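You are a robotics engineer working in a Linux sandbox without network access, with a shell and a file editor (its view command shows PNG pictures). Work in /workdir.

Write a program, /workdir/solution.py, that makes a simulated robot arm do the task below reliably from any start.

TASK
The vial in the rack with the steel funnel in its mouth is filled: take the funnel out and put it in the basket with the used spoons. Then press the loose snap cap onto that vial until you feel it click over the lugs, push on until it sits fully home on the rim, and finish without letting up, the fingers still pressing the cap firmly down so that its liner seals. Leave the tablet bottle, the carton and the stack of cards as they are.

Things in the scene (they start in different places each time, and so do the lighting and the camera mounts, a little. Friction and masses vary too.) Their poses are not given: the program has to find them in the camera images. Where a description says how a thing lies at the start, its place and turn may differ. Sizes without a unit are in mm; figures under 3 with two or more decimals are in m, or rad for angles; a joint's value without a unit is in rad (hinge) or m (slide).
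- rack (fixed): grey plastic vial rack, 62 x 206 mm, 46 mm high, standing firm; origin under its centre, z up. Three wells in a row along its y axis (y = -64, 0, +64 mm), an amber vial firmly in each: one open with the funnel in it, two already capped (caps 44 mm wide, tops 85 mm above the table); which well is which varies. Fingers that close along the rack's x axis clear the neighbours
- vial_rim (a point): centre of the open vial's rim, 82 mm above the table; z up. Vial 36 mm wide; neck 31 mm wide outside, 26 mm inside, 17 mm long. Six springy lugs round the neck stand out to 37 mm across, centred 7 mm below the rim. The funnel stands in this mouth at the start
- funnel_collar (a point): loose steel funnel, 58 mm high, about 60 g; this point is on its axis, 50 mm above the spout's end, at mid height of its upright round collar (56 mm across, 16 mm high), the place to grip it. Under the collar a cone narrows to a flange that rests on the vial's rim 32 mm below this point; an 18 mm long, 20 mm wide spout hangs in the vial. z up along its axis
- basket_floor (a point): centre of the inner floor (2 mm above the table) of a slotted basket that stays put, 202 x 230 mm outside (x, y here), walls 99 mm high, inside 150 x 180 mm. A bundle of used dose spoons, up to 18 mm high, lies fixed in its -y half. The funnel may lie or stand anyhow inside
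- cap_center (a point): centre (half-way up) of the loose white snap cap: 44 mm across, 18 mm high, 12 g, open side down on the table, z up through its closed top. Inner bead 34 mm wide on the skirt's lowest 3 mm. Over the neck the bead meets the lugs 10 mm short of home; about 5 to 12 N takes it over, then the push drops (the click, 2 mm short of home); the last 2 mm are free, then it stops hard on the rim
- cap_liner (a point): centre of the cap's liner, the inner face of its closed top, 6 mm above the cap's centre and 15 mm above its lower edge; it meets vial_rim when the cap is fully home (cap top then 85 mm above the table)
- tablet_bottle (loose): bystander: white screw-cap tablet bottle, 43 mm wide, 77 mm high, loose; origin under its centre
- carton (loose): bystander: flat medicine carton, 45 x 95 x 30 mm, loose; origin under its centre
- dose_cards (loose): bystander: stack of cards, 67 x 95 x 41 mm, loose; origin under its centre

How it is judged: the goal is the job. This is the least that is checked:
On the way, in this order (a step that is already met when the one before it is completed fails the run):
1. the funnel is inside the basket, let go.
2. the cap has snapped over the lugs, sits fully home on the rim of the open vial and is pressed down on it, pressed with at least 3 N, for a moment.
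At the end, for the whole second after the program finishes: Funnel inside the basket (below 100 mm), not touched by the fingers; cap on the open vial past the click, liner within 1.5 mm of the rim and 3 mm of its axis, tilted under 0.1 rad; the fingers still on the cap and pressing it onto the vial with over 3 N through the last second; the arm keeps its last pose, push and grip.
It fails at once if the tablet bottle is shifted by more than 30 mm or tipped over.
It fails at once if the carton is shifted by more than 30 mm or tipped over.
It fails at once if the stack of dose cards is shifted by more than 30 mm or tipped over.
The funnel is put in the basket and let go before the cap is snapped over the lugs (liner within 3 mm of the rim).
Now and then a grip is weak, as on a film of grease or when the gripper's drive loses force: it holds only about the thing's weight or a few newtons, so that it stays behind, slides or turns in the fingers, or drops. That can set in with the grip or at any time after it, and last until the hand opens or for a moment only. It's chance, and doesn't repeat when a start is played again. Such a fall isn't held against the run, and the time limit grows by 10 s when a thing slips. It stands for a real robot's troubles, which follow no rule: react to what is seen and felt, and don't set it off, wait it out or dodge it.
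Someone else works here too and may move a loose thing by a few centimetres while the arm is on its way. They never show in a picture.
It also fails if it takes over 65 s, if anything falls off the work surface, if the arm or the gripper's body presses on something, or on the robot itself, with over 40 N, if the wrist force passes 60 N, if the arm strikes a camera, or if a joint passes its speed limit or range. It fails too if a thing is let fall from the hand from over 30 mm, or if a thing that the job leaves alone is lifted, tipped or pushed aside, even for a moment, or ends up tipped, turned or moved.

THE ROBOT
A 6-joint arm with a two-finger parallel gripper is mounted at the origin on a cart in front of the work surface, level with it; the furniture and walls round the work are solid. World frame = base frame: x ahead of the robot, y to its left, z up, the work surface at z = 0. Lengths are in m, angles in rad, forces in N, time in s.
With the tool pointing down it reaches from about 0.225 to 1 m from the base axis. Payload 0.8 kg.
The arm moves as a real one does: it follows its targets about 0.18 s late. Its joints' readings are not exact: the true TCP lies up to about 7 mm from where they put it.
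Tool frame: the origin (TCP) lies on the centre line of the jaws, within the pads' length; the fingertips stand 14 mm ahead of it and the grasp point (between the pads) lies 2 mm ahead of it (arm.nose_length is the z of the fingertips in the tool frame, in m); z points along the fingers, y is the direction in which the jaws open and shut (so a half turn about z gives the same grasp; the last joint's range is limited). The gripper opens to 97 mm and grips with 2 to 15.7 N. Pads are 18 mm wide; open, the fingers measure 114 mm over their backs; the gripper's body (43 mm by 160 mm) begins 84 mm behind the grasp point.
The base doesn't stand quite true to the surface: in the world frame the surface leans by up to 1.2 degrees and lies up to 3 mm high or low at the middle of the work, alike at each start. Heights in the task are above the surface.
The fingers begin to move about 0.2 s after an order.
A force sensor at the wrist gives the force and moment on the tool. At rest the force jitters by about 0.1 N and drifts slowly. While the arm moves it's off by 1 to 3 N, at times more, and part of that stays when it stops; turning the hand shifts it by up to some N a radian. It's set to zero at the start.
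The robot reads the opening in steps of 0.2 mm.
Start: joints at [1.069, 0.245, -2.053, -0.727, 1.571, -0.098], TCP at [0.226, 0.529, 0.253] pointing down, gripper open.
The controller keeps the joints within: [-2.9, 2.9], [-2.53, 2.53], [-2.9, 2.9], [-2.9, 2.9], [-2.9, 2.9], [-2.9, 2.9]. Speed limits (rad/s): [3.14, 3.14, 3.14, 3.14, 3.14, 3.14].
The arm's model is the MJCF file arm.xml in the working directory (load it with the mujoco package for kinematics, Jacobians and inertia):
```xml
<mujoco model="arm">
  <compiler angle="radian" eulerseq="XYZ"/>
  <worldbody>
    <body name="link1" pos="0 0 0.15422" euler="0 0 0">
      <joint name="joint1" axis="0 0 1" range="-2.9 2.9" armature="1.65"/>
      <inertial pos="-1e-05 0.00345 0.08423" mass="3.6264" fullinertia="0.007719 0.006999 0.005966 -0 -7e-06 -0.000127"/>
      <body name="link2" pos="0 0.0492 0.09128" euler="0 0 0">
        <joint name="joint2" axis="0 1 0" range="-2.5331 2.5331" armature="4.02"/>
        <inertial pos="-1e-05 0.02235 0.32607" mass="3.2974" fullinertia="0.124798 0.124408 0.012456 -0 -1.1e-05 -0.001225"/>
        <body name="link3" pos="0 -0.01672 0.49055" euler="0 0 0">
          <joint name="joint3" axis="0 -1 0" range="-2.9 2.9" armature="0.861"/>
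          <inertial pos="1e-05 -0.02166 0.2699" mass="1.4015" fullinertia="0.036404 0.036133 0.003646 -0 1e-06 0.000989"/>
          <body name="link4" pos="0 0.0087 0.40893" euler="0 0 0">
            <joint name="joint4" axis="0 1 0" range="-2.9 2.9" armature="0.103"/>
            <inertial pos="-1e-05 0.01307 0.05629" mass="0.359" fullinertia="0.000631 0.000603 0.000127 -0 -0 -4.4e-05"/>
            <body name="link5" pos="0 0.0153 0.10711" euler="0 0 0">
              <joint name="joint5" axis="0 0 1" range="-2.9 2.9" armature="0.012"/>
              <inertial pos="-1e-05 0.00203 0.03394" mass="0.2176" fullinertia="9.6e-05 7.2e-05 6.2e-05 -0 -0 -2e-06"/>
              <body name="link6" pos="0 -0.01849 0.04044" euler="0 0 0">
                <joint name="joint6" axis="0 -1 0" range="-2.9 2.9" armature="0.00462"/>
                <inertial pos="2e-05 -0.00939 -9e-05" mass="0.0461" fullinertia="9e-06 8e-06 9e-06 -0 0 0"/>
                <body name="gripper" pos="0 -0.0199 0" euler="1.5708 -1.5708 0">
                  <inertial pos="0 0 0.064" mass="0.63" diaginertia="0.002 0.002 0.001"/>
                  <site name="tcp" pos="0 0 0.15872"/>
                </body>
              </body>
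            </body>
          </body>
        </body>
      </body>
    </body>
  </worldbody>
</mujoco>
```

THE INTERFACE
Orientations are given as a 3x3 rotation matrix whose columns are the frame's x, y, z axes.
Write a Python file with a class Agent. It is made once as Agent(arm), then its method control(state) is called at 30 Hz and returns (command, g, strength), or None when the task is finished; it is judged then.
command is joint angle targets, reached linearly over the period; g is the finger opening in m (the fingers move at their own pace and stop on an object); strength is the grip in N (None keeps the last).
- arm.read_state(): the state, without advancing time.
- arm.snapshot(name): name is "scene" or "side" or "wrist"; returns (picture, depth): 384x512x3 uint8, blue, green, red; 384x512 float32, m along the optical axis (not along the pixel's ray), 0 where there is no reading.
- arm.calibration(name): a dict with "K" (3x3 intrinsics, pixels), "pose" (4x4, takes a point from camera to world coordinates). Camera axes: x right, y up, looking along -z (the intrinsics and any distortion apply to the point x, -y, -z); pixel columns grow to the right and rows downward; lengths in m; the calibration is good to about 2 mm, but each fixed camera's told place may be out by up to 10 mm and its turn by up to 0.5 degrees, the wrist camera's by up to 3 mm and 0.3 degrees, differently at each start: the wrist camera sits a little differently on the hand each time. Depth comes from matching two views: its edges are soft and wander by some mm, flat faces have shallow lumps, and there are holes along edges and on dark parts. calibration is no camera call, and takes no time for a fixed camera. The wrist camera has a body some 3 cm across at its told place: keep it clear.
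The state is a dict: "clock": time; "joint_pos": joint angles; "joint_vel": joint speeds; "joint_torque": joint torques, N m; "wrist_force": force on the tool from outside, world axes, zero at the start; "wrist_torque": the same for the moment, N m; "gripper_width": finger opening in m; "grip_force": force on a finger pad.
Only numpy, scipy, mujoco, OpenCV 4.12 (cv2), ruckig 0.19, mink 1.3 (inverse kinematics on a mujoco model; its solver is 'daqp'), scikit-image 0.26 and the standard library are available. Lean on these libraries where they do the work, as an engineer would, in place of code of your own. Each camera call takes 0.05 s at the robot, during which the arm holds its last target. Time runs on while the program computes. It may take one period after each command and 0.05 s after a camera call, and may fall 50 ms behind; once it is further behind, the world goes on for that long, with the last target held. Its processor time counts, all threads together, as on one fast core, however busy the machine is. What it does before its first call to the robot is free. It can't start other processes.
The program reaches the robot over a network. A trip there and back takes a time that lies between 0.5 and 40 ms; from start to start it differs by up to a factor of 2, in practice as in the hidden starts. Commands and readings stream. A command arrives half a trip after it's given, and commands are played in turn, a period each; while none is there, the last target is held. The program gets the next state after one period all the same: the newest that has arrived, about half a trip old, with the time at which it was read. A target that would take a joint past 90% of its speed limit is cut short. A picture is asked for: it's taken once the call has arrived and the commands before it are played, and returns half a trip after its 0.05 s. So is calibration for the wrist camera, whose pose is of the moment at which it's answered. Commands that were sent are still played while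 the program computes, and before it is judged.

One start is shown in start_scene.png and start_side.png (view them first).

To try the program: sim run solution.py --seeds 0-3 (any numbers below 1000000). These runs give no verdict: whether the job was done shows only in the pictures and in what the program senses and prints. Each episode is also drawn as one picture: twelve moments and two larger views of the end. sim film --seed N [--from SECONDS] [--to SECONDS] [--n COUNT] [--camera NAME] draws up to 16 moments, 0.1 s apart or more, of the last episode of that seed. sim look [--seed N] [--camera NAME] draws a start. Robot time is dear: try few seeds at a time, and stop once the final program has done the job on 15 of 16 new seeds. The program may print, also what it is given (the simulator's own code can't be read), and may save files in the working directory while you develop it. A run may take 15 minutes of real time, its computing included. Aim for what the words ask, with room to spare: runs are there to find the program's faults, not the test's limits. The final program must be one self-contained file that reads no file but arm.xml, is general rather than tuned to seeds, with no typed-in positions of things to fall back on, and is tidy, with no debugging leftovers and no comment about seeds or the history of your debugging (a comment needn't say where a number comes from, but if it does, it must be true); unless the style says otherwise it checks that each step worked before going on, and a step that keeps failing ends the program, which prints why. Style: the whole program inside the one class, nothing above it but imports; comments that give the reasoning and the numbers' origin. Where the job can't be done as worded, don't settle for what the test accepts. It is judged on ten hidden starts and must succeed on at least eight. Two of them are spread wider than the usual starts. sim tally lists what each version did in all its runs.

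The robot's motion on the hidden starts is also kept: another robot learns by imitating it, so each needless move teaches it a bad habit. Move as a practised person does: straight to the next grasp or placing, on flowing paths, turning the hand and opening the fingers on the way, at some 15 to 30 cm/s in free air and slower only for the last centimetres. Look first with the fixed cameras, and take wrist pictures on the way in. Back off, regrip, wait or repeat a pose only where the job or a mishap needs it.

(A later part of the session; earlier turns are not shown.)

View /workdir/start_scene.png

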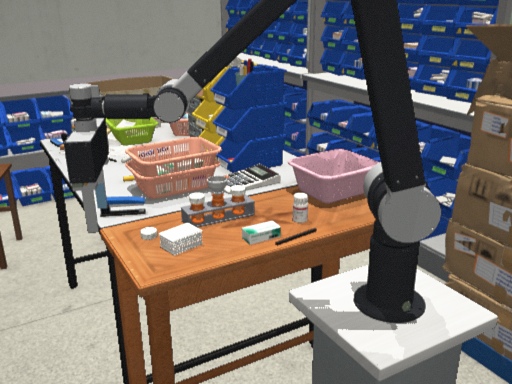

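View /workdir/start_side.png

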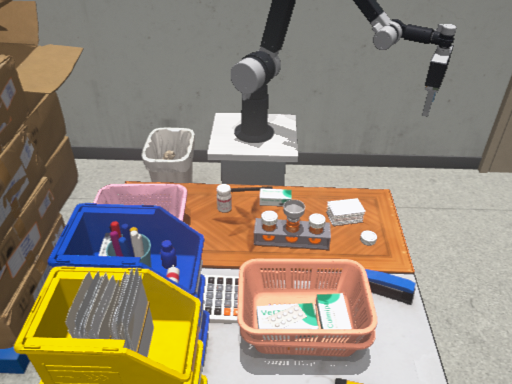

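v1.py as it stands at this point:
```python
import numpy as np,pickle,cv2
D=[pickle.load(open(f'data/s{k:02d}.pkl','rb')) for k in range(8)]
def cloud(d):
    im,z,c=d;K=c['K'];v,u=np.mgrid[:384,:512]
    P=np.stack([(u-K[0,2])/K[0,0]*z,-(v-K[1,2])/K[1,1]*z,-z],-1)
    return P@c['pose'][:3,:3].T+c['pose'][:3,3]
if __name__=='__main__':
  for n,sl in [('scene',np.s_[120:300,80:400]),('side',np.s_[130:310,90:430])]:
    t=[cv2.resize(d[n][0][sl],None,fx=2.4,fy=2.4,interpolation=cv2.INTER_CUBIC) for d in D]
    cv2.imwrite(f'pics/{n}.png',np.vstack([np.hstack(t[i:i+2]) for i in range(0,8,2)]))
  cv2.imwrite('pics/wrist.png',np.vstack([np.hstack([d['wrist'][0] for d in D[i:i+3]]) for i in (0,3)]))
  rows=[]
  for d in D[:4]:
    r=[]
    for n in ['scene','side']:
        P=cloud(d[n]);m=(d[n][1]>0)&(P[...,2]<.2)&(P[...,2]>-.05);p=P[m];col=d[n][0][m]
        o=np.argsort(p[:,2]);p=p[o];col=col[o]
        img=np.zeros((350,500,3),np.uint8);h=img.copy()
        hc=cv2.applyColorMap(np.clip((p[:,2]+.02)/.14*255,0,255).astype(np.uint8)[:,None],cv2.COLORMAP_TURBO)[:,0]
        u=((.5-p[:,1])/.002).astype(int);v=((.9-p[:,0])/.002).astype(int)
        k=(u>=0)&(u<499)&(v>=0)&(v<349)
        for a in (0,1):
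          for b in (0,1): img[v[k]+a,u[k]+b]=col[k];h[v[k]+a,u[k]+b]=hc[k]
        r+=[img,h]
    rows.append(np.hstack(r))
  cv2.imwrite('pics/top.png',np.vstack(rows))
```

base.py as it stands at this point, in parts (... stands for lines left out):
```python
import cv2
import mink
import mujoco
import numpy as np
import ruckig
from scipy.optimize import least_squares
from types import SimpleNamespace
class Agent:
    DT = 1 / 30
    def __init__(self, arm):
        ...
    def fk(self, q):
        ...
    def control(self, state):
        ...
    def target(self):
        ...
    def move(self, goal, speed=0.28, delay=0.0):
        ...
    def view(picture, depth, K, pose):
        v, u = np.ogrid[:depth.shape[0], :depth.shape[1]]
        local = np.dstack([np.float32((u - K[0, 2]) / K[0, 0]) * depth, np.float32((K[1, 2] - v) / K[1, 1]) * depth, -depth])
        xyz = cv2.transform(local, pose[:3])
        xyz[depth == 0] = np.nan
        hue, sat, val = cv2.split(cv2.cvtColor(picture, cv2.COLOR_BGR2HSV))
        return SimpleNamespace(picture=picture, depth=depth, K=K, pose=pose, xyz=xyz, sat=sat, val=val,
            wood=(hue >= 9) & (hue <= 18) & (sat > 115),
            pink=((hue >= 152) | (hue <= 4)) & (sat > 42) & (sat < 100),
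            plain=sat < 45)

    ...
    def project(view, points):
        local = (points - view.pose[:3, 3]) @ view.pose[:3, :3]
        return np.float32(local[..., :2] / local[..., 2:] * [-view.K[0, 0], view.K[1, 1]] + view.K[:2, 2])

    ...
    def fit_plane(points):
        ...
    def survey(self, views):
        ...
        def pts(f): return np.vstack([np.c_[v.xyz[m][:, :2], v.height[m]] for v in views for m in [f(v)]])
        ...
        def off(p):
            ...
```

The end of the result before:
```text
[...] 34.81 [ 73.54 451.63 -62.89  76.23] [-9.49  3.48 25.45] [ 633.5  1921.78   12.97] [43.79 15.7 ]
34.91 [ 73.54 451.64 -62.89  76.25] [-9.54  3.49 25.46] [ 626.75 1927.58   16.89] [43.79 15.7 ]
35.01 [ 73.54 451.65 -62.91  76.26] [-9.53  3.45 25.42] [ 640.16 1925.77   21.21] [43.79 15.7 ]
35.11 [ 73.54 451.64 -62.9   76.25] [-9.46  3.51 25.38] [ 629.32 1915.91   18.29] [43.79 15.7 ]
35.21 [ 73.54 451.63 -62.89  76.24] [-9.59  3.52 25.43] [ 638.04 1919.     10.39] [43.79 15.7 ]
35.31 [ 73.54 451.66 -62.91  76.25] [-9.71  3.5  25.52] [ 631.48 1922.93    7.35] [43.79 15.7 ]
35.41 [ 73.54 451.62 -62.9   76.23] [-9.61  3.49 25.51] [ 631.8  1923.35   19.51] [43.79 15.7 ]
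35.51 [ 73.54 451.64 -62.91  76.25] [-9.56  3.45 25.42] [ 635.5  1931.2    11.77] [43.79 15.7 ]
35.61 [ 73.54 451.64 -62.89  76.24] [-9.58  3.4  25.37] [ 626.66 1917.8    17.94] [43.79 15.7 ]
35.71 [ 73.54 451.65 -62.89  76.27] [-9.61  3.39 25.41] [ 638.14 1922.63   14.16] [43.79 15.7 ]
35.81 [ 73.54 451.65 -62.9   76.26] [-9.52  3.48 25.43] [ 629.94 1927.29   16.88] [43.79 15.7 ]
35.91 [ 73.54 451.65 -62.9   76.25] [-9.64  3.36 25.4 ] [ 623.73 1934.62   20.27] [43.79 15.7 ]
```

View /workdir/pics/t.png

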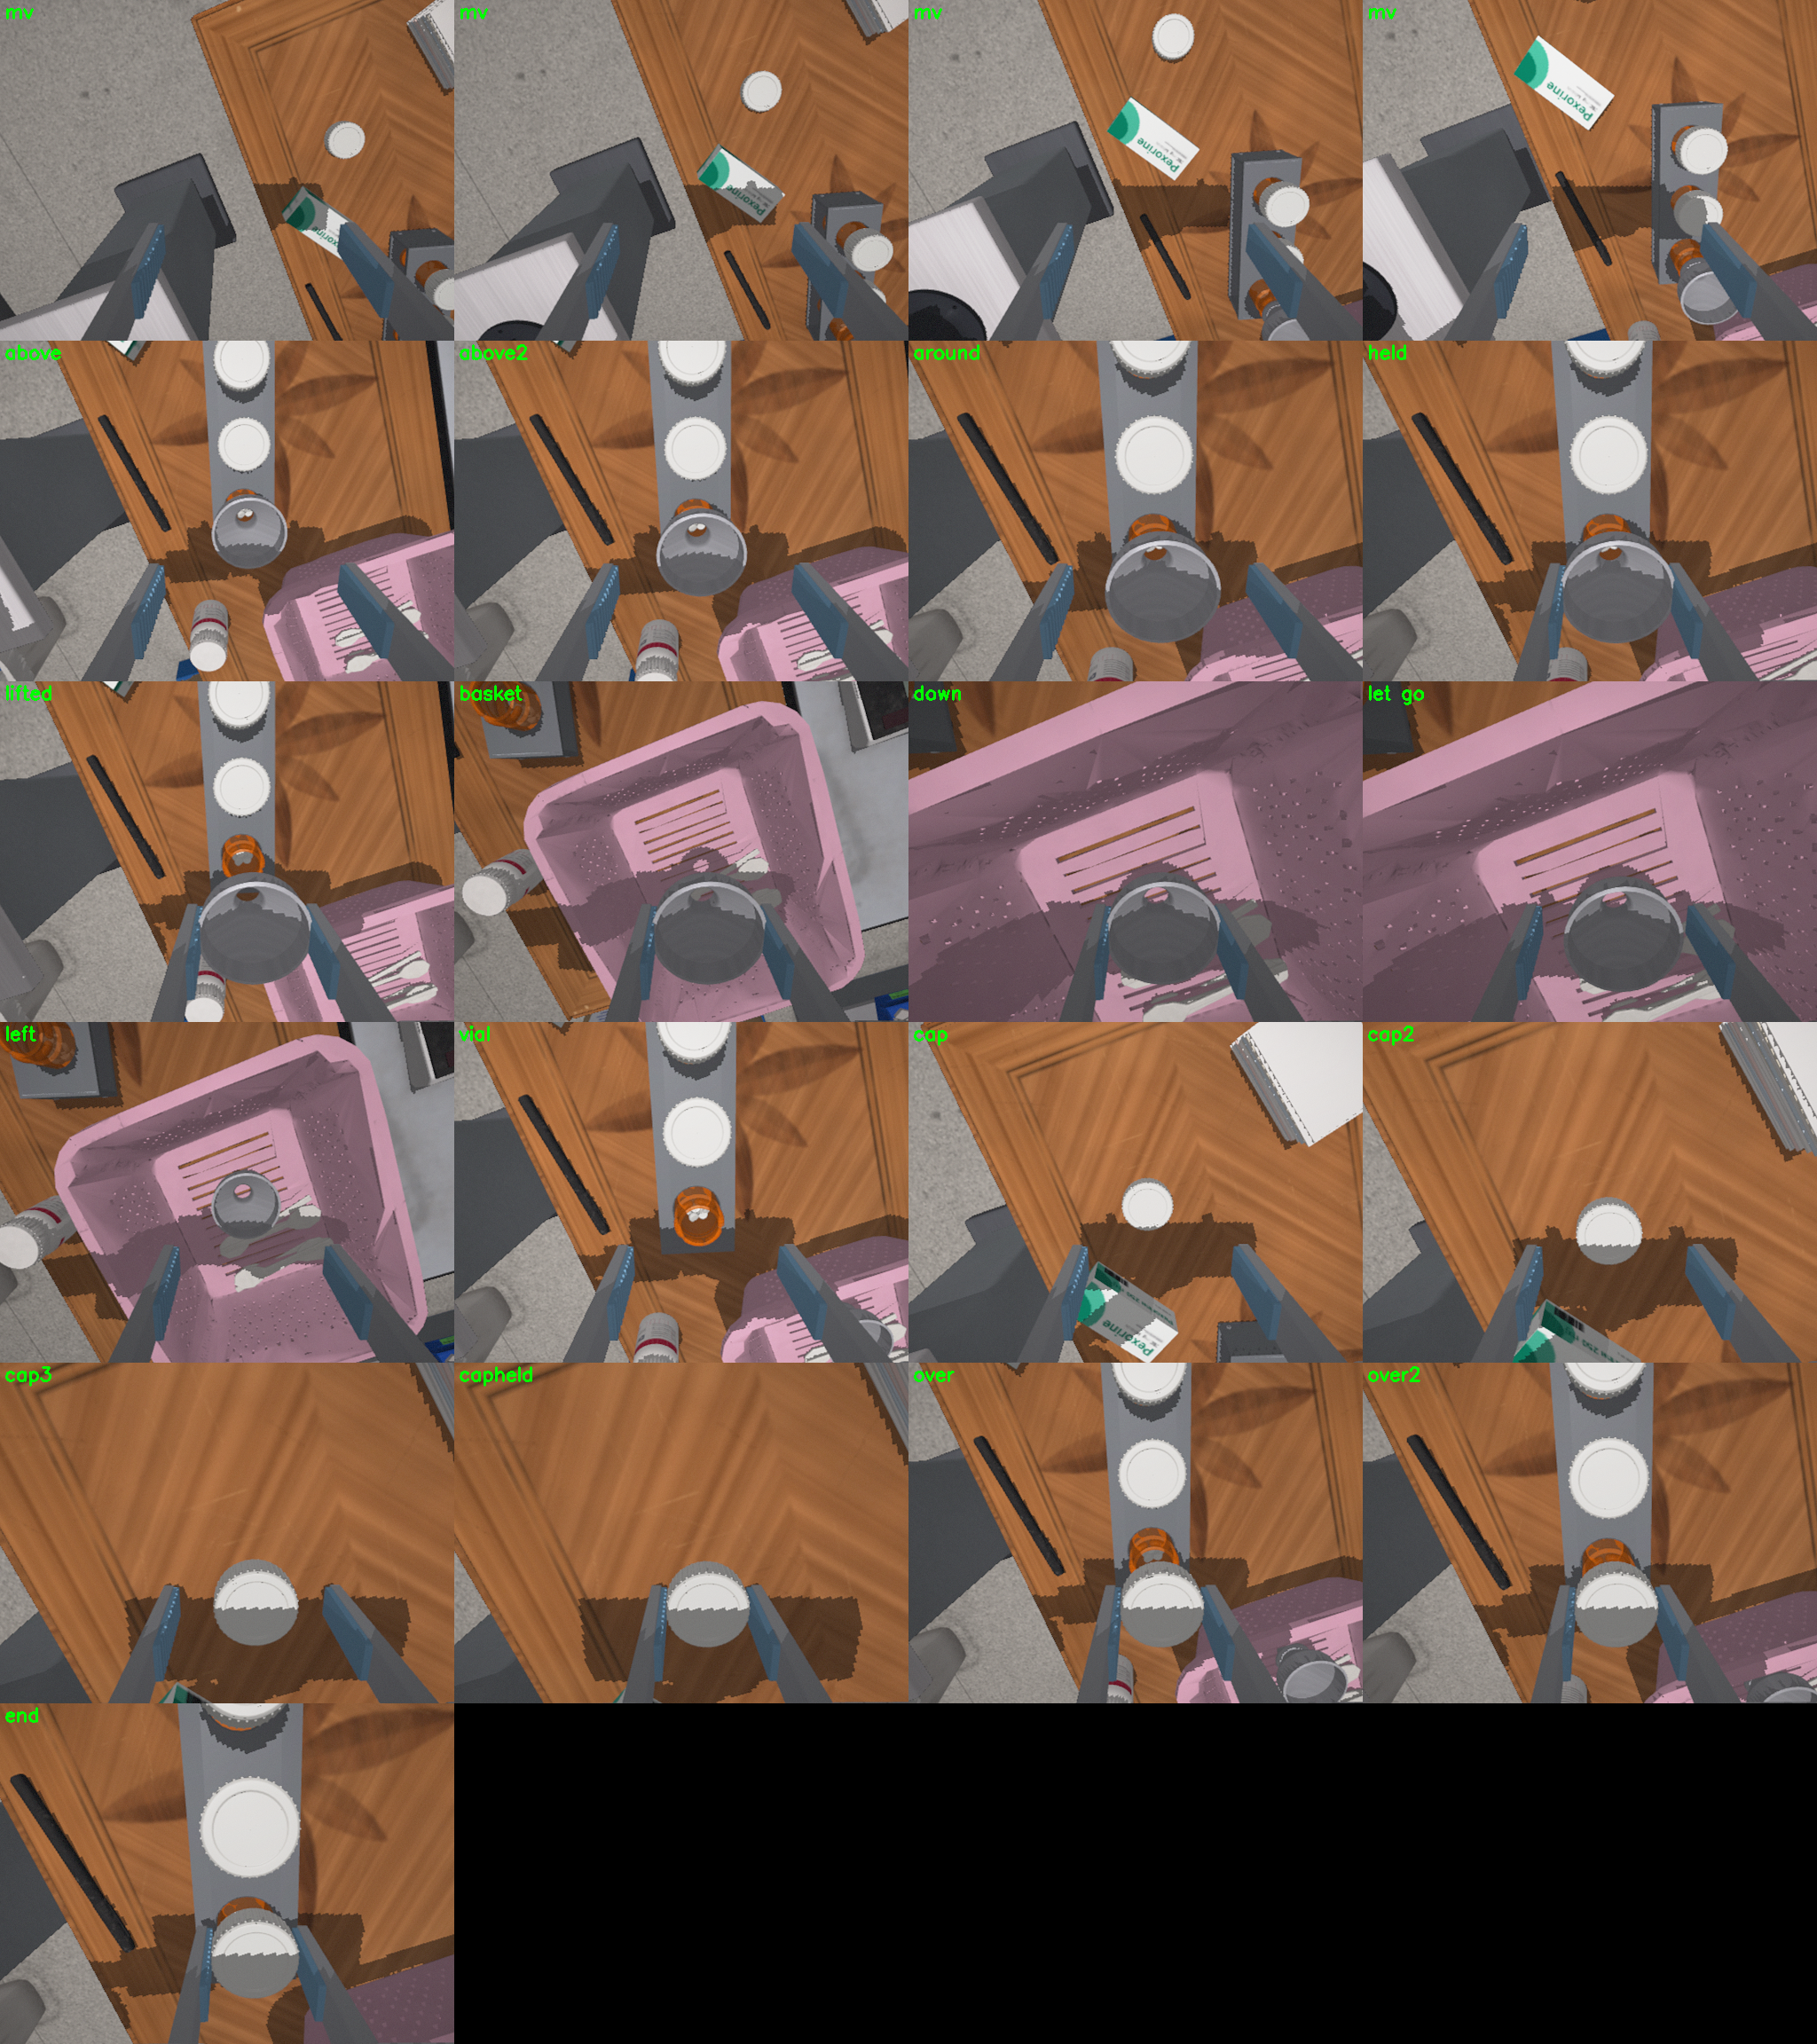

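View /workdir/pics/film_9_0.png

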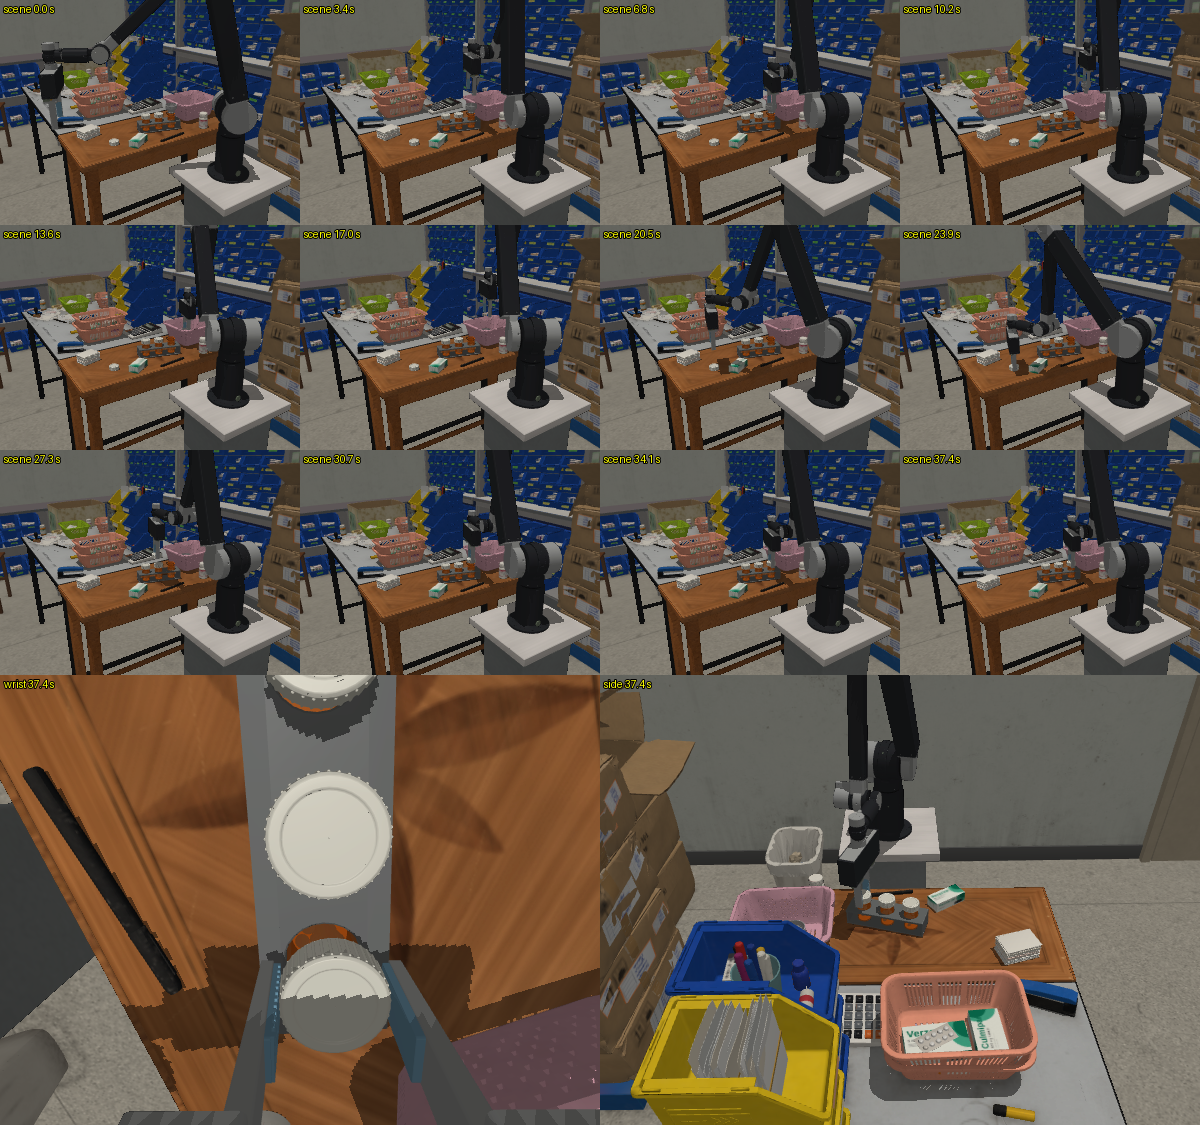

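```bash
cd /workdir; cat > v5.py <<'E'
import pickle,numpy as np,cv2,mujoco
from base import Agent
np.set_printoptions(precision=2,suppress=True,linewidth=150)
L=np.load('L.npy');p=None
for r in L:
    if p is None or abs(r[14]-p[14])>.3 or abs(r[13]-p[13])>.1: print(r[0].round(2),r[6].round(1),r[13:],end=' | ')
    p=r
print()
shots,log,mount,K,*_=pickle.load(open('data/e447.pkl','rb'))
a=Agent.__new__(Agent);a.model=mujoco.MjModel.from_xml_path('arm.xml');a.data=mujoco.MjData(a.model)
out=[]
for tag,p,d,s0,s,_ in shots:
    H=a.fk(s['joint_pos']);v=a.view(p,d,K,H@mount)
    if tag in('mv','cap','cap2','cap3'):
        m=v.plain&(np.linalg.norm(v.xyz[...,:2]-[.443,.248],axis=2)<.04)&(v.xyz[...,2]>.012)&(v.xyz[...,2]<.022)
        if m.any():print(tag,v.xyz[m].mean(0)*1e3,'hand moved',(H[:3,3]-a.fk(s0['joint_pos'])[:3,3])*1e3, 'vel',(a.fk(s['joint_pos']+.01*s['joint_vel'])-H)[:3,3]*1e5)
    if tag in('above2','around','lifted','vial','capheld','over2','end','cap2'):
        z=v.xyz[...,2]-H[2,3]
        c={'above2':-.04,'vial':-.056,'cap2':-.044}.get(tag,0)
        zi=cv2.applyColorMap(np.uint8(np.clip(np.nan_to_num((z-c)/.04+.5)*255,0,255)),cv2.COLORMAP_TURBO);zi[d==0]=0
        out.append(cv2.resize(np.vstack([p[165:355,190:380],zi[165:355,190:380]]),None,fx=2.5,fy=2.5,interpolation=cv2.INTER_NEAREST))
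cv2.imwrite('pics/t.png',np.vstack([np.hstack(out[:4]),np.hstack(out[4:])]))
E
python v5.py
```

View /workdir/pics/t.png

```text
0.04 251.7 [96.49  0.  ] | 6.62 116.3 [96.34  0.  ] | 6.66 116.3 [94.22  0.  ] | 6.69 116.3 [90.6  0. ] | 6.72 116.3 [86.37  0.  ] | 6.76 116.3 [81.69  0.  ] | 6.79 116.3 [76.86  0.  ] | 6.82 116.3 [72.03  0.  ] | 6.86 116.3 [67.2  0. ] | 6.89 116.3 [62.21  0.  ] | 6.92 116.2 [57.38  0.  ] | 6.96 116.3 [54.81 15.7 ] | 7.42 116.2 [54.51  9.18] | 7.46 116.3 [54.51  5.91] | 7.49 116.3 [54.51  5.32] | 8.03 115.8 [54.51 15.7 ] | 14.52 54.0 [54.66  0.88] | 14.56 52.9 [56.93  0.  ] | 14.59 51.8 [60.55  0.  ] | 14.62 51.0 [64.78  0.  ] | 14.66 50.4 [69.31  0.  ] | 14.69 49.9 [73.99  0.  ] | 14.72 49.7 [77.01  0.  ] | 14.76 49.6 [78.52  0.  ] | 14.79 49.5 [79.28  0.  ] | 14.82 49.4 [79.58  0.  ] | 14.86 49.4 [79.88  0.  ] | 14.92 49.3 [80.03  0.  ] | 23.54 15.6 [79.73  0.  ] | 23.58 15.6 [77.61  0.  ] | 23.61 15.6 [73.99  0.  ] | 23.64 15.6 [69.76  0.  ] | 23.68 15.6 [65.08  0.  ] | 23.71 15.6 [60.4  0. ] | 23.74 15.6 [55.57  0.  ] | 23.78 15.6 [50.59  0.  ] | 23.81 15.6 [45.75  0.  ] | 23.84 15.6 [43.79 15.7 ] | 25.18 51.7 [43.79  8.04] | 25.22 58.8 [43.94  6.09] | 25.25 66.2 [43.94  5.69] | 32.48 86.6 [43.79 15.7 ] | 
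mv [447.08 233.62  12.91] hand moved [  7.32 -19.56  -1.72] vel [  95.37 -258.22  -22.44]
mv [444.31 234.9   12.83] hand moved [  6.82 -17.92  -1.6 ] vel [  91.83 -244.29  -21.46]
mv [445.79 236.29  13.46] hand moved [  6.97 -17.82   0.09] vel [  94.08 -242.93   -3.33]
cap [443.27 248.62  15.25] hand moved [ 0.15  0.12 -0.07] vel [-0.06  1.06 -1.74]
cap2 [443.01 249.13  15.74] hand moved [-0.2  -0.09 -0.16] vel [-2.01 -1.19 -2.42]
cap3 [443.61 249.82  16.16] hand moved [-0.01 -0.02 -0.1 ] vel [ 1.61  1.3  -0.7 ]
```

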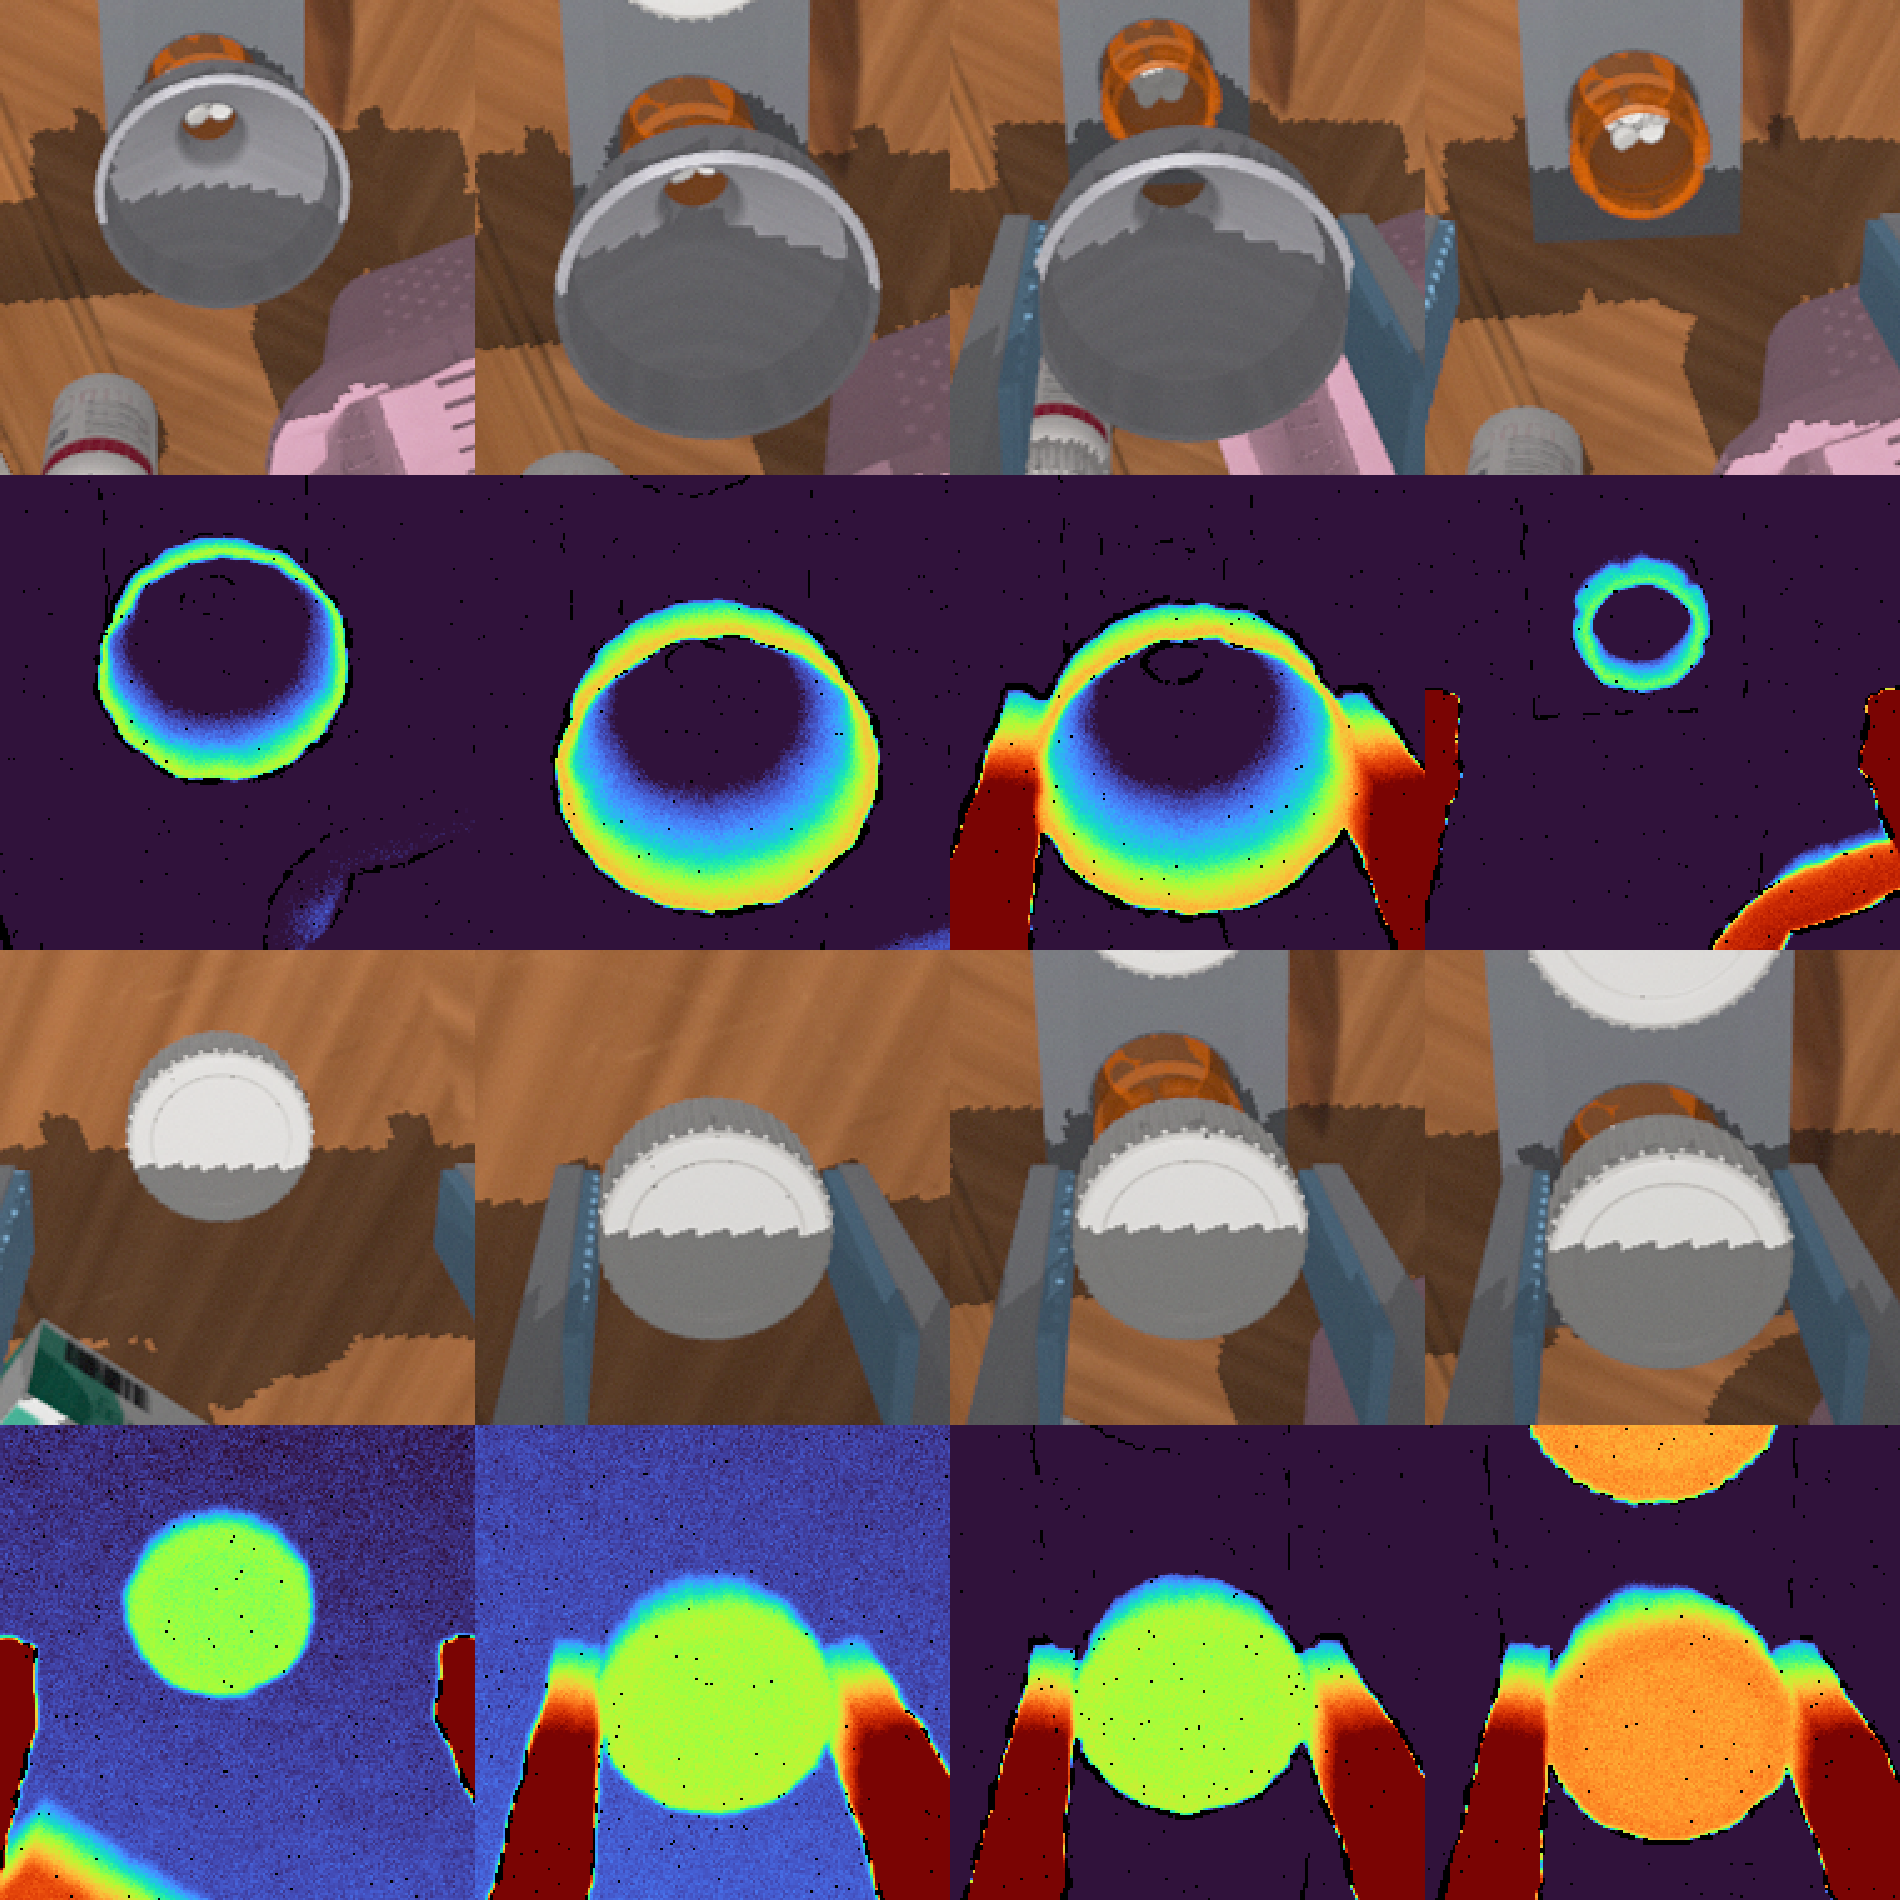

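```bash
cd /workdir; python -c "import matplotlib" ; cat > v6.py <<'E'
import pickle,numpy as np,cv2,mujoco,mink
from base import Agent
from v1 import D
from scipy.optimize import least_squares
np.set_printoptions(precision=2,suppress=True,linewidth=150)
shots,log,mount,K,*_=pickle.load(open('data/e447.pkl','rb'))
a=Agent.__new__(Agent);a.model=mujoco.MjModel.from_xml_path('arm.xml');a.data=mujoco.MjData(a.model)
S={s[0]:s for s in shots}
def V(t): s=S[t];return a.view(s[1],s[2],K,a.fk(s[4]['joint_pos'])@mount)
def sc(u,w,col,u0,w0):
    im=np.full((640,500,3),255,np.uint8)
    for g in range(-100,200,10):
        cv2.line(im,(int((g-u0)*8),0),(int((g-u0)*8),640),(220,220,220));cv2.line(im,(0,int((w0-g)*8)),(500,int((w0-g)*8)),(220,220,220))
        cv2.putText(im,str(g),(0,int((w0-g)*8)),0,.4,(0,0,0));cv2.putText(im,str(g),(int((g-u0)*8),635),0,.4,(0,0,0))
    x=((u*1e3-u0)*8).astype(int);y=((w0-w*1e3)*8).astype(int);k=(x>=0)&(x<500)&(y>=0)&(y<640);im[y[k],x[k]]=col[k]//2
    return im
o=[]
for t,c,w0 in [('above2',(.4506,-.0626),130),('around',(.4506,-.0626),130),('vial',(.4506,-.0626),100),('cap3',(.4433,.2484),50)]:
    v=V(t);m=v.depth>0;p=v.xyz[m];o.append(sc(np.linalg.norm(p[:,:2]-c,axis=1),p[:,2],v.picture[m],0,w0))
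o2=[]
d=D[1]['wrist'];v=a.view(d[0],d[1],K,mount);m=(v.depth>0)&(v.depth<.25);p=v.xyz[m];c=v.picture[m]
for sg in(-1,1):
    k=p[:,1]*sg>0
    o2+=[sc(p[k,0],-p[k,2],c[k],-30,55),sc(p[k,1]*sg,-p[k,2],c[k],20,55)]
cv2.imwrite('pics/t.png',np.vstack([np.hstack(o),np.hstack(o2)]))
for d in D:
    w=d['wrist'];v=a.view(w[0],w[1],K,mount);h=cv2.cvtColor(w[0],cv2.COLOR_BGR2HSV)
    m=(v.depth>0)&(v.depth<.2)&(abs(h[...,0].astype(int)-102)<12)&(h[...,1]>70);p=v.xyz[m]*1e3
    al=v.xyz[(v.depth>0)&(v.depth<.2)]*1e3;al=al[(al[:,2]>-25)&(al[:,2]<5)&(abs(al[:,1])<62)&(abs(al[:,0])<20)]
    print([ (np.median(p[(p[:,1]*s>0)&(abs(p[:,0])<5),1]).round(1),np.percentile(al[al[:,1]*s>0,0],80).round(1),np.percentile(p[p[:,1]*s>0,2],[2,97]).round(1)) for s in(-1,1)].__repr__().replace('np.float32','').replace('array','').replace(', dtype=float32',''))
# lag
cfg=mink.Configuration(a.model);cfg.update(log[0][2]['joint_pos']);task=mink.FrameTask('tcp','site',1,.3);Q=[]
for t,p,s,_ in log:
    c,n=np.cos(p[3]),np.sin(p[3]);T=np.eye(4);T[:3,:3]=[[c,n,0],[n,-c,0],[0,0,-1]];T[:3,3]=p[:3];task.set_target(mink.SE3.from_matrix(T))
    for _ in range(3):cfg.integrate_inplace(mink.solve_ik(cfg,[task],1,'daqp',1e-9),1)
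    Q.append(cfg.q.copy())
Q=np.array(Q);M=np.array([l[2]['joint_pos'] for l in log]);C=np.array([l[2]['clock'] for l in log])
from scipy.signal import lfilter
k=(C>15.2)&(C<29)
for j in range(6):
    def f(x):
        tt=np.arange(0,36,.002);u=np.interp(tt-x[0],C,Q[:,j])-Q[0,j];al=np.exp(-.002/abs(x[1]));y=lfilter([1-al],[1,-al],u)+Q[0,j]
        return (np.interp(C,tt,y)-M[:,j])[k]
    r=least_squares(f,[.08,.1],diff_step=1e-2);print(j,r.x*1e3,r.x.sum().round(3),r.fun.std()*1e3)
E
python v6.py
```

View /workdir/pics/t.png

```text
[((-48.5), (7.9), ([-37.8,  10.8])), ((47.8), (7.3), ([-38.2,  10. ]))]
[((-47.9), (8.3), ([-39.5,   6.9])), ((48.3), (8.3), ([-39.1,   8.7]))]
[((-48.9), (9.8), ([-39.3,   8.5])), ((47.8), (9.6), ([-39. ,   8.5]))]
[((-51.1), (8.3), ([-38.5,   9.3])), ((46.6), (8.3), ([-38.9, -10.3]))]
[((-49.0), (10.1), ([-35.9,  14.3])), ((47.9), (10.2), ([-36. ,   6.6]))]
[((-48.4), (11.8), ([-36.5,  10.2])), ((48.4), (11.3), ([-36.6,  11.3]))]
[((-48.0), (9.5), ([-40.4,   6.1])), ((48.5), (9.5), ([-40.2,   8. ]))]
[((-49.7), (9.9), ([-39.2,   8.6])), ((46.5), (10.0), ([-39.3,   8.5]))]
0 [113.76  91.5 ] 0.205 1.1299700701679403
1 [124.33  88.54] 0.213 3.0847134916074435
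2 [124.17  97.7 ] 0.222 3.02393167973241
3 [ 96.95 108.47] 0.205 1.2180147845375908
4 [ 80. 100.] 0.18 0.029842066678039306
5 [ 94.79 107.56] 0.202 0.5306838890836939
Traceback (most recent call last):
  File "<string>", line 1, in <module>
    import matplotlib
ModuleNotFoundError: No module named 'matplotlib'
```

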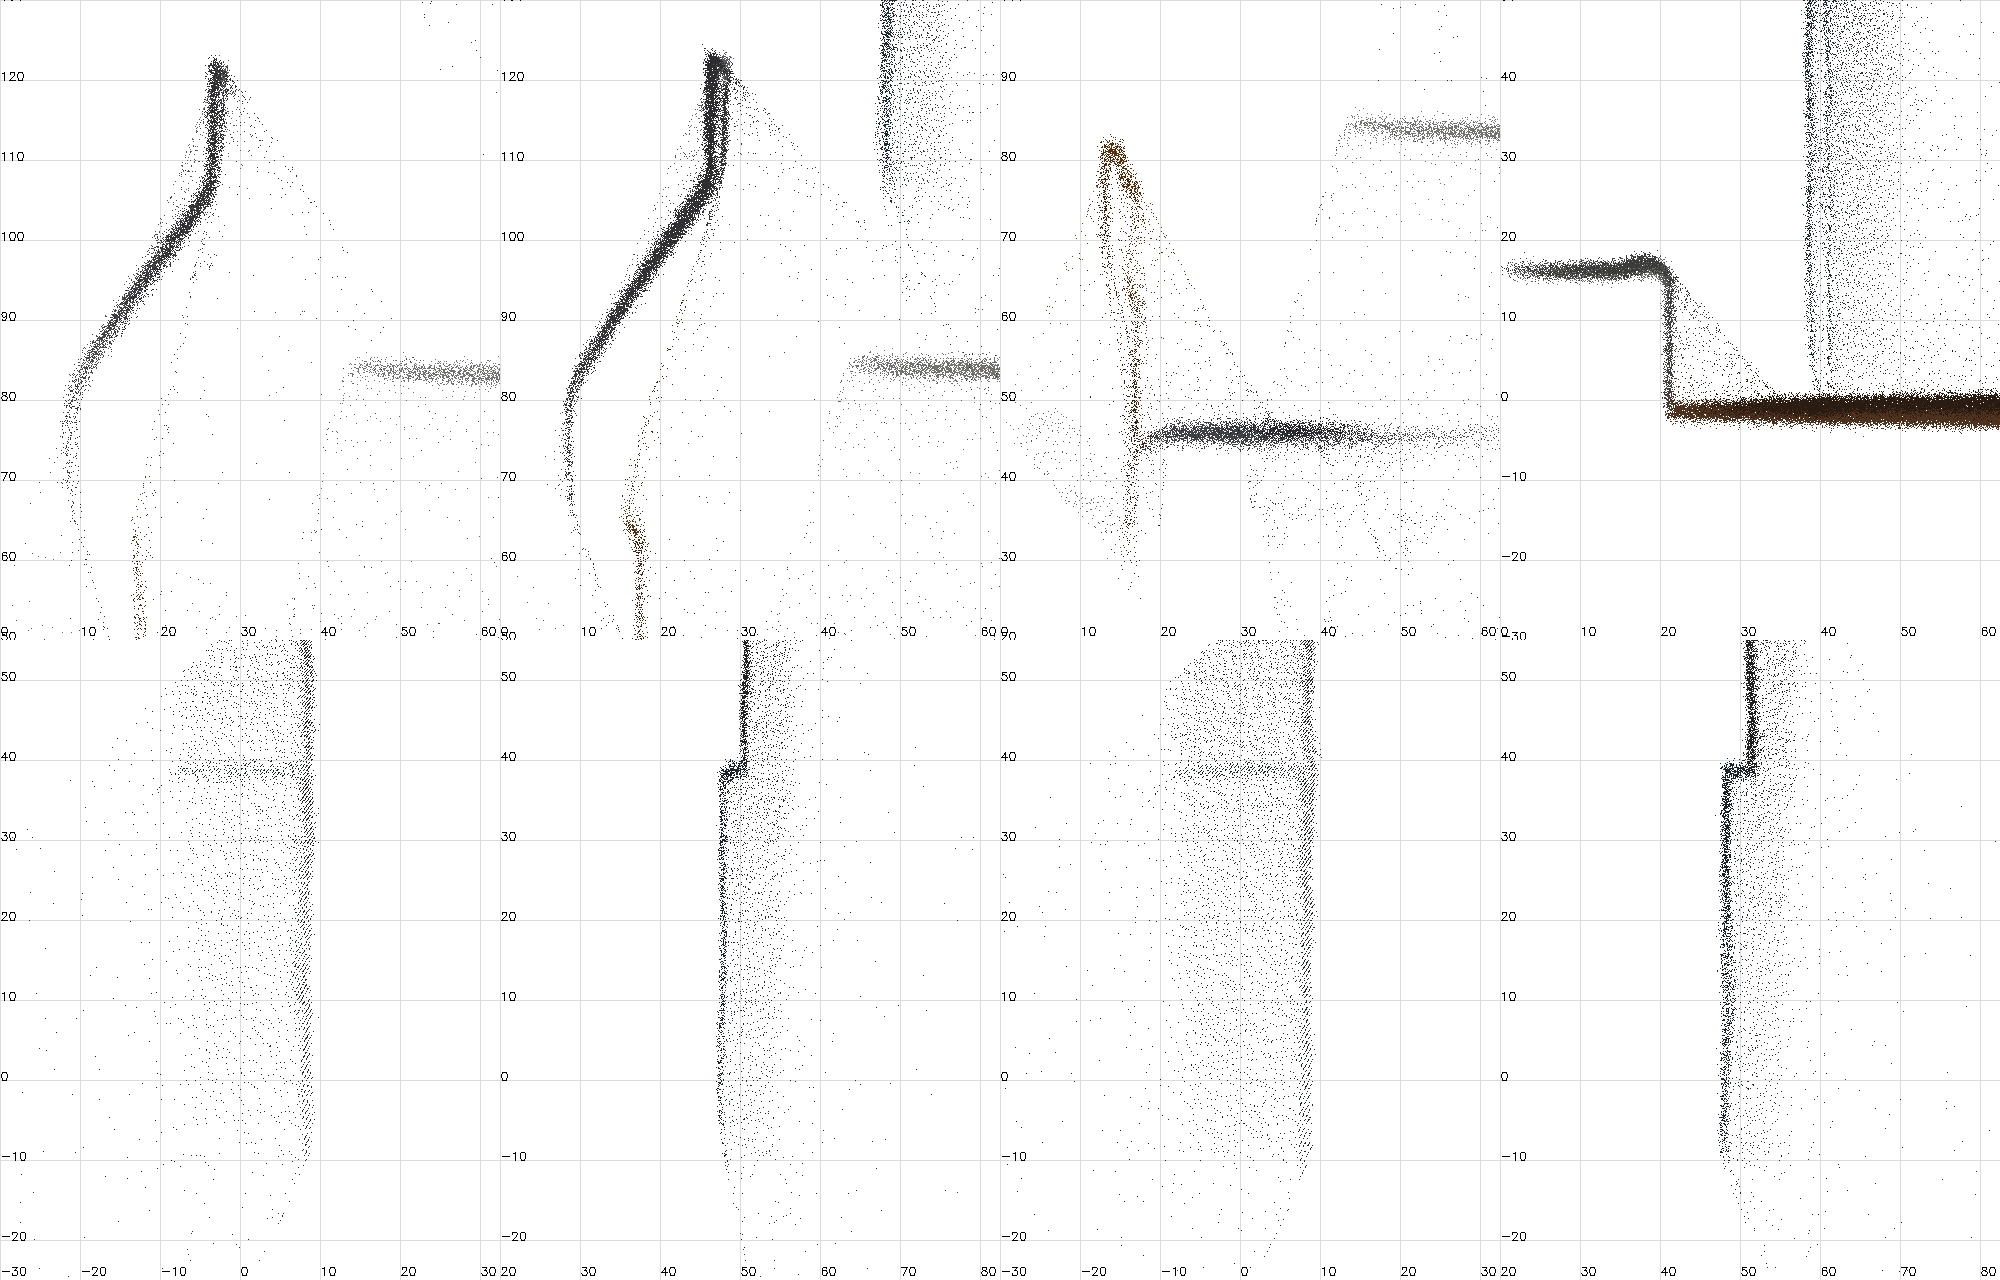

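```bash
cd /workdir; cat > v7.py <<'E'
import pickle,numpy as np,cv2,mujoco,time
from base import Agent
from scipy.optimize import least_squares
np.set_printoptions(precision=2,suppress=True,linewidth=150)
shots,log,mount,K,*_=pickle.load(open('data/e447.pkl','rb'))
a=Agent.__new__(Agent);a.model=mujoco.MjModel.from_xml_path('arm.xml');a.data=mujoco.MjData(a.model)
S={s[0]:s for s in shots}
def V(t,tool=False): s=S[t];return a.view(s[1],s[2],K,(np.diag([1,-1,-1,1.]) if tool else a.fk(s[4]['joint_pos']))@mount)
FUN=np.array([(27.2,8),(27.2,-6),(9.3,-31),(9.3,-50)])/1e3
CAP=np.array([(0,-.3),(20,0),(21.2,-1.2),(21.2,-18)])/1e3
VIAL=np.array([(13,-14),(13,0),(15.5,0),(17.3,-6),(17.3,-30)])/1e3
def off(p,prof,c):
    d=p-c;rz=np.c_[np.hypot(d[:,0],d[:,1]),d[:,2]][:,None]-prof[:-1];seg=np.diff(prof,axis=0)
    t=np.clip((rz*seg).sum(2)/(seg**2).sum(1),0,1)
    return np.sqrt(((rz-t[...,None]*seg)**2).sum(2).min(1))
def fit(v,mask,prof,c):
    c=np.array(c);p=v.xyz[mask&(np.linalg.norm(v.xyz-c,axis=2)<.05)].astype(float);t=time.time()
    for tol in(.004,.0015):
        q=p[off(p,prof,c)<tol*1.5];q=q[::len(q)//1000+1]
        r=least_squares(lambda c:off(q,prof,c),c,loss='cauchy',f_scale=tol/2,x_scale=.001,xtol=1e-4,max_nfev=15);c=r.x
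    return c*1e3,len(q),round(np.median(r.fun)*1e3,2),round(time.time()-t,3)
def edge(v,c):
    c=np.array(c);m=(np.linalg.norm(v.xyz[...,:2]-c[:2],axis=2)<.018)&(abs(v.xyz[...,2]-c[2])<.004);c[2]=np.median(v.xyz[m,2])
    an=np.linspace(0,2*np.pi,90,endpoint=False);u=np.c_[np.cos(an),np.sin(an),0*an];rr=np.arange(.0185,.025,.00025)
    for _ in range(2):
        P=c+u[:,None]*rr[:,None];im=cv2.remap(v.picture,a.project(v,P),None,cv2.INTER_LINEAR).astype(float)
        g=np.linalg.norm(im[:,2:]-im[:,:-2],axis=2);k=g.argmax(1);e=P[np.arange(90),k+1][g.max(1)>15]
        r=least_squares(lambda x:np.linalg.norm(e[:,:2]-x[:2],axis=1)-x[2],[*c[:2],.0215],loss='cauchy',f_scale=.0004,x_scale=.001);c[:2]=r.x[:2]
    return c*1e3,(r.x[2]*1e3).round(2),(abs(r.fun)<.0005).sum()
for t in['above','above2','around','held']:v=V(t);print('funnel',t,fit(v,v.plain,FUN,[.4506,-.0626,.114]))
for t in['lifted','vial','over']:v=V(t);print('vial',t,fit(v,v.sat>120,VIAL,[.4506,-.0626,.081]))
for t in['above','above2','around','held','lifted','vial','over','over2','end']:
    v=V(t);print('nb',t,edge(v,[.4506+.064*np.cos(1.28),-.0626+.064*np.sin(1.28),.084]),edge(v,[.4506+.128*np.cos(1.28),-.0626+.128*np.sin(1.28),.084]))
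for t in['cap','cap2','cap3','capheld']:v=V(t);print(t,fit(v,v.plain,CAP,[.4433,.2484,.016]),edge(v,[.4433,.2484,.016]))
for t in['capheld','over','over2','end']:v=V(t,1);c=[0,0,.007 if t=='end' else .001];print('tool',t,fit(v,v.plain,CAP,c),edge(v,c))
v=V('end');c=[.4506,-.0626,.084];print(fit(v,v.plain,CAP,c),edge(v,c))
E
python v7.py
```

```text
funnel above (array([450.45, -62.57, 113.23]), 980, np.float64(0.49), 0.011)
funnel above2 (array([450.49, -62.31, 113.61]), 883, np.float64(0.43), 0.011)
funnel around (array([450.88, -61.96, 114.04]), 972, np.float64(0.44), 0.015)
funnel held (array([451.05, -61.97, 114.13]), 973, np.float64(0.44), 0.016)
vial lifted (array([450.04, -63.07,  80.12]), 528, np.float64(0.51), 0.009)
vial vial (array([449.95, -62.86,  80.64]), 691, np.float64(0.42), 0.011)
vial over (array([449.97, -63.08,  80.31]), 630, np.float64(0.49), 0.007)
nb above (array([467.88,  -1.82,  82.9 ]), np.float64(21.31), np.int64(75)) (array([485.73,  58.84,  81.94]), np.float64(20.97), np.int64(43))
nb above2 (array([467.97,  -1.58,  83.2 ]), np.float64(21.37), np.int64(81)) (array([485.86,  59.26,  82.39]), np.float64(21.09), np.int64(34))
nb around (array([468.3 ,  -1.41,  83.75]), np.float64(21.37), np.int64(79)) (array([486.58,  59.92,  83.02]), np.float64(21.58), np.int64(27))
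nb held (array([468.37,  -1.42,  83.79]), np.float64(21.29), np.int64(76)) (array([486.74,  59.89,  83.12]), np.float64(21.63), np.int64(25))
nb lifted (array([468.11,  -1.69,  83.32]), np.float64(21.37), np.int64(74)) (array([485.94,  58.99,  82.48]), np.float64(21.0), np.int64(36))
nb vial (array([467.96,  -1.43,  83.48]), np.float64(21.32), np.int64(79)) (array([486.36,  59.67,  82.71]), np.float64(21.47), np.int64(30))
nb over (array([468.19,  -1.63,  83.38]), np.float64(21.28), np.int64(80)) (array([486.5 ,  59.74,  82.57]), np.float64(21.57), np.int64(27))
nb over2 (array([468.28,  -1.42,  83.85]), np.float64(21.34), np.int64(78)) (array([486.55,  59.91,  83.2 ]), np.float64(21.56), np.int64(21))
nb end (array([468.72,  -1.35,  84.31]), np.float64(21.33), np.int64(78)) (array([486.28,  60.35,  84.14]), np.float64(22.12), np.int64(9))
cap (array([442.76, 247.39,  15.53]), 870, np.float64(0.47), 0.01) (array([442.39, 247.65,  15.33]), np.float64(21.57), np.int64(69))
cap2 (array([442.68, 247.91,  16.04]), 871, np.float64(0.39), 0.01) (array([442.58, 247.92,  15.82]), np.float64(21.56), np.int64(78))
cap3 (array([443.3 , 248.25,  16.48]), 901, np.float64(0.4), 0.011) (array([443.07, 248.35,  16.26]), np.float64(21.51), np.int64(78))
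capheld (array([443.45, 248.29,  16.59]), 892, np.float64(0.36), 0.012) (array([443.24, 248.36,  16.34]), np.float64(21.51), np.int64(74))
tool capheld (array([-0.1 , -0.2 ,  0.96]), 892, np.float64(0.36), 0.013) (array([-0.15,  0.02,  0.72]), np.float64(21.49), np.int64(74))
tool over (array([-0.32, -0.44,  0.88]), 985, np.float64(0.39), 0.017) (array([-0.23, -0.02,  0.67]), np.float64(21.52), np.int64(66))
tool over2 (array([-0.24, -0.29,  0.86]), 994, np.float64(0.39), 0.017) (array([-0.25, -0.08,  0.64]), np.float64(21.52), np.int64(75))
tool end (array([-0.16, -0.38,  9.05]), 970, np.float64(0.38), 0.021) (array([-0.3 , -0.07,  8.87]), np.float64(21.43), np.int64(69))
(array([451.95, -63.18,  85.33]), 970, np.float64(0.37), 0.019) (array([451.54, -63.15,  85.13]), np.float64(21.44), np.int64(68))
```

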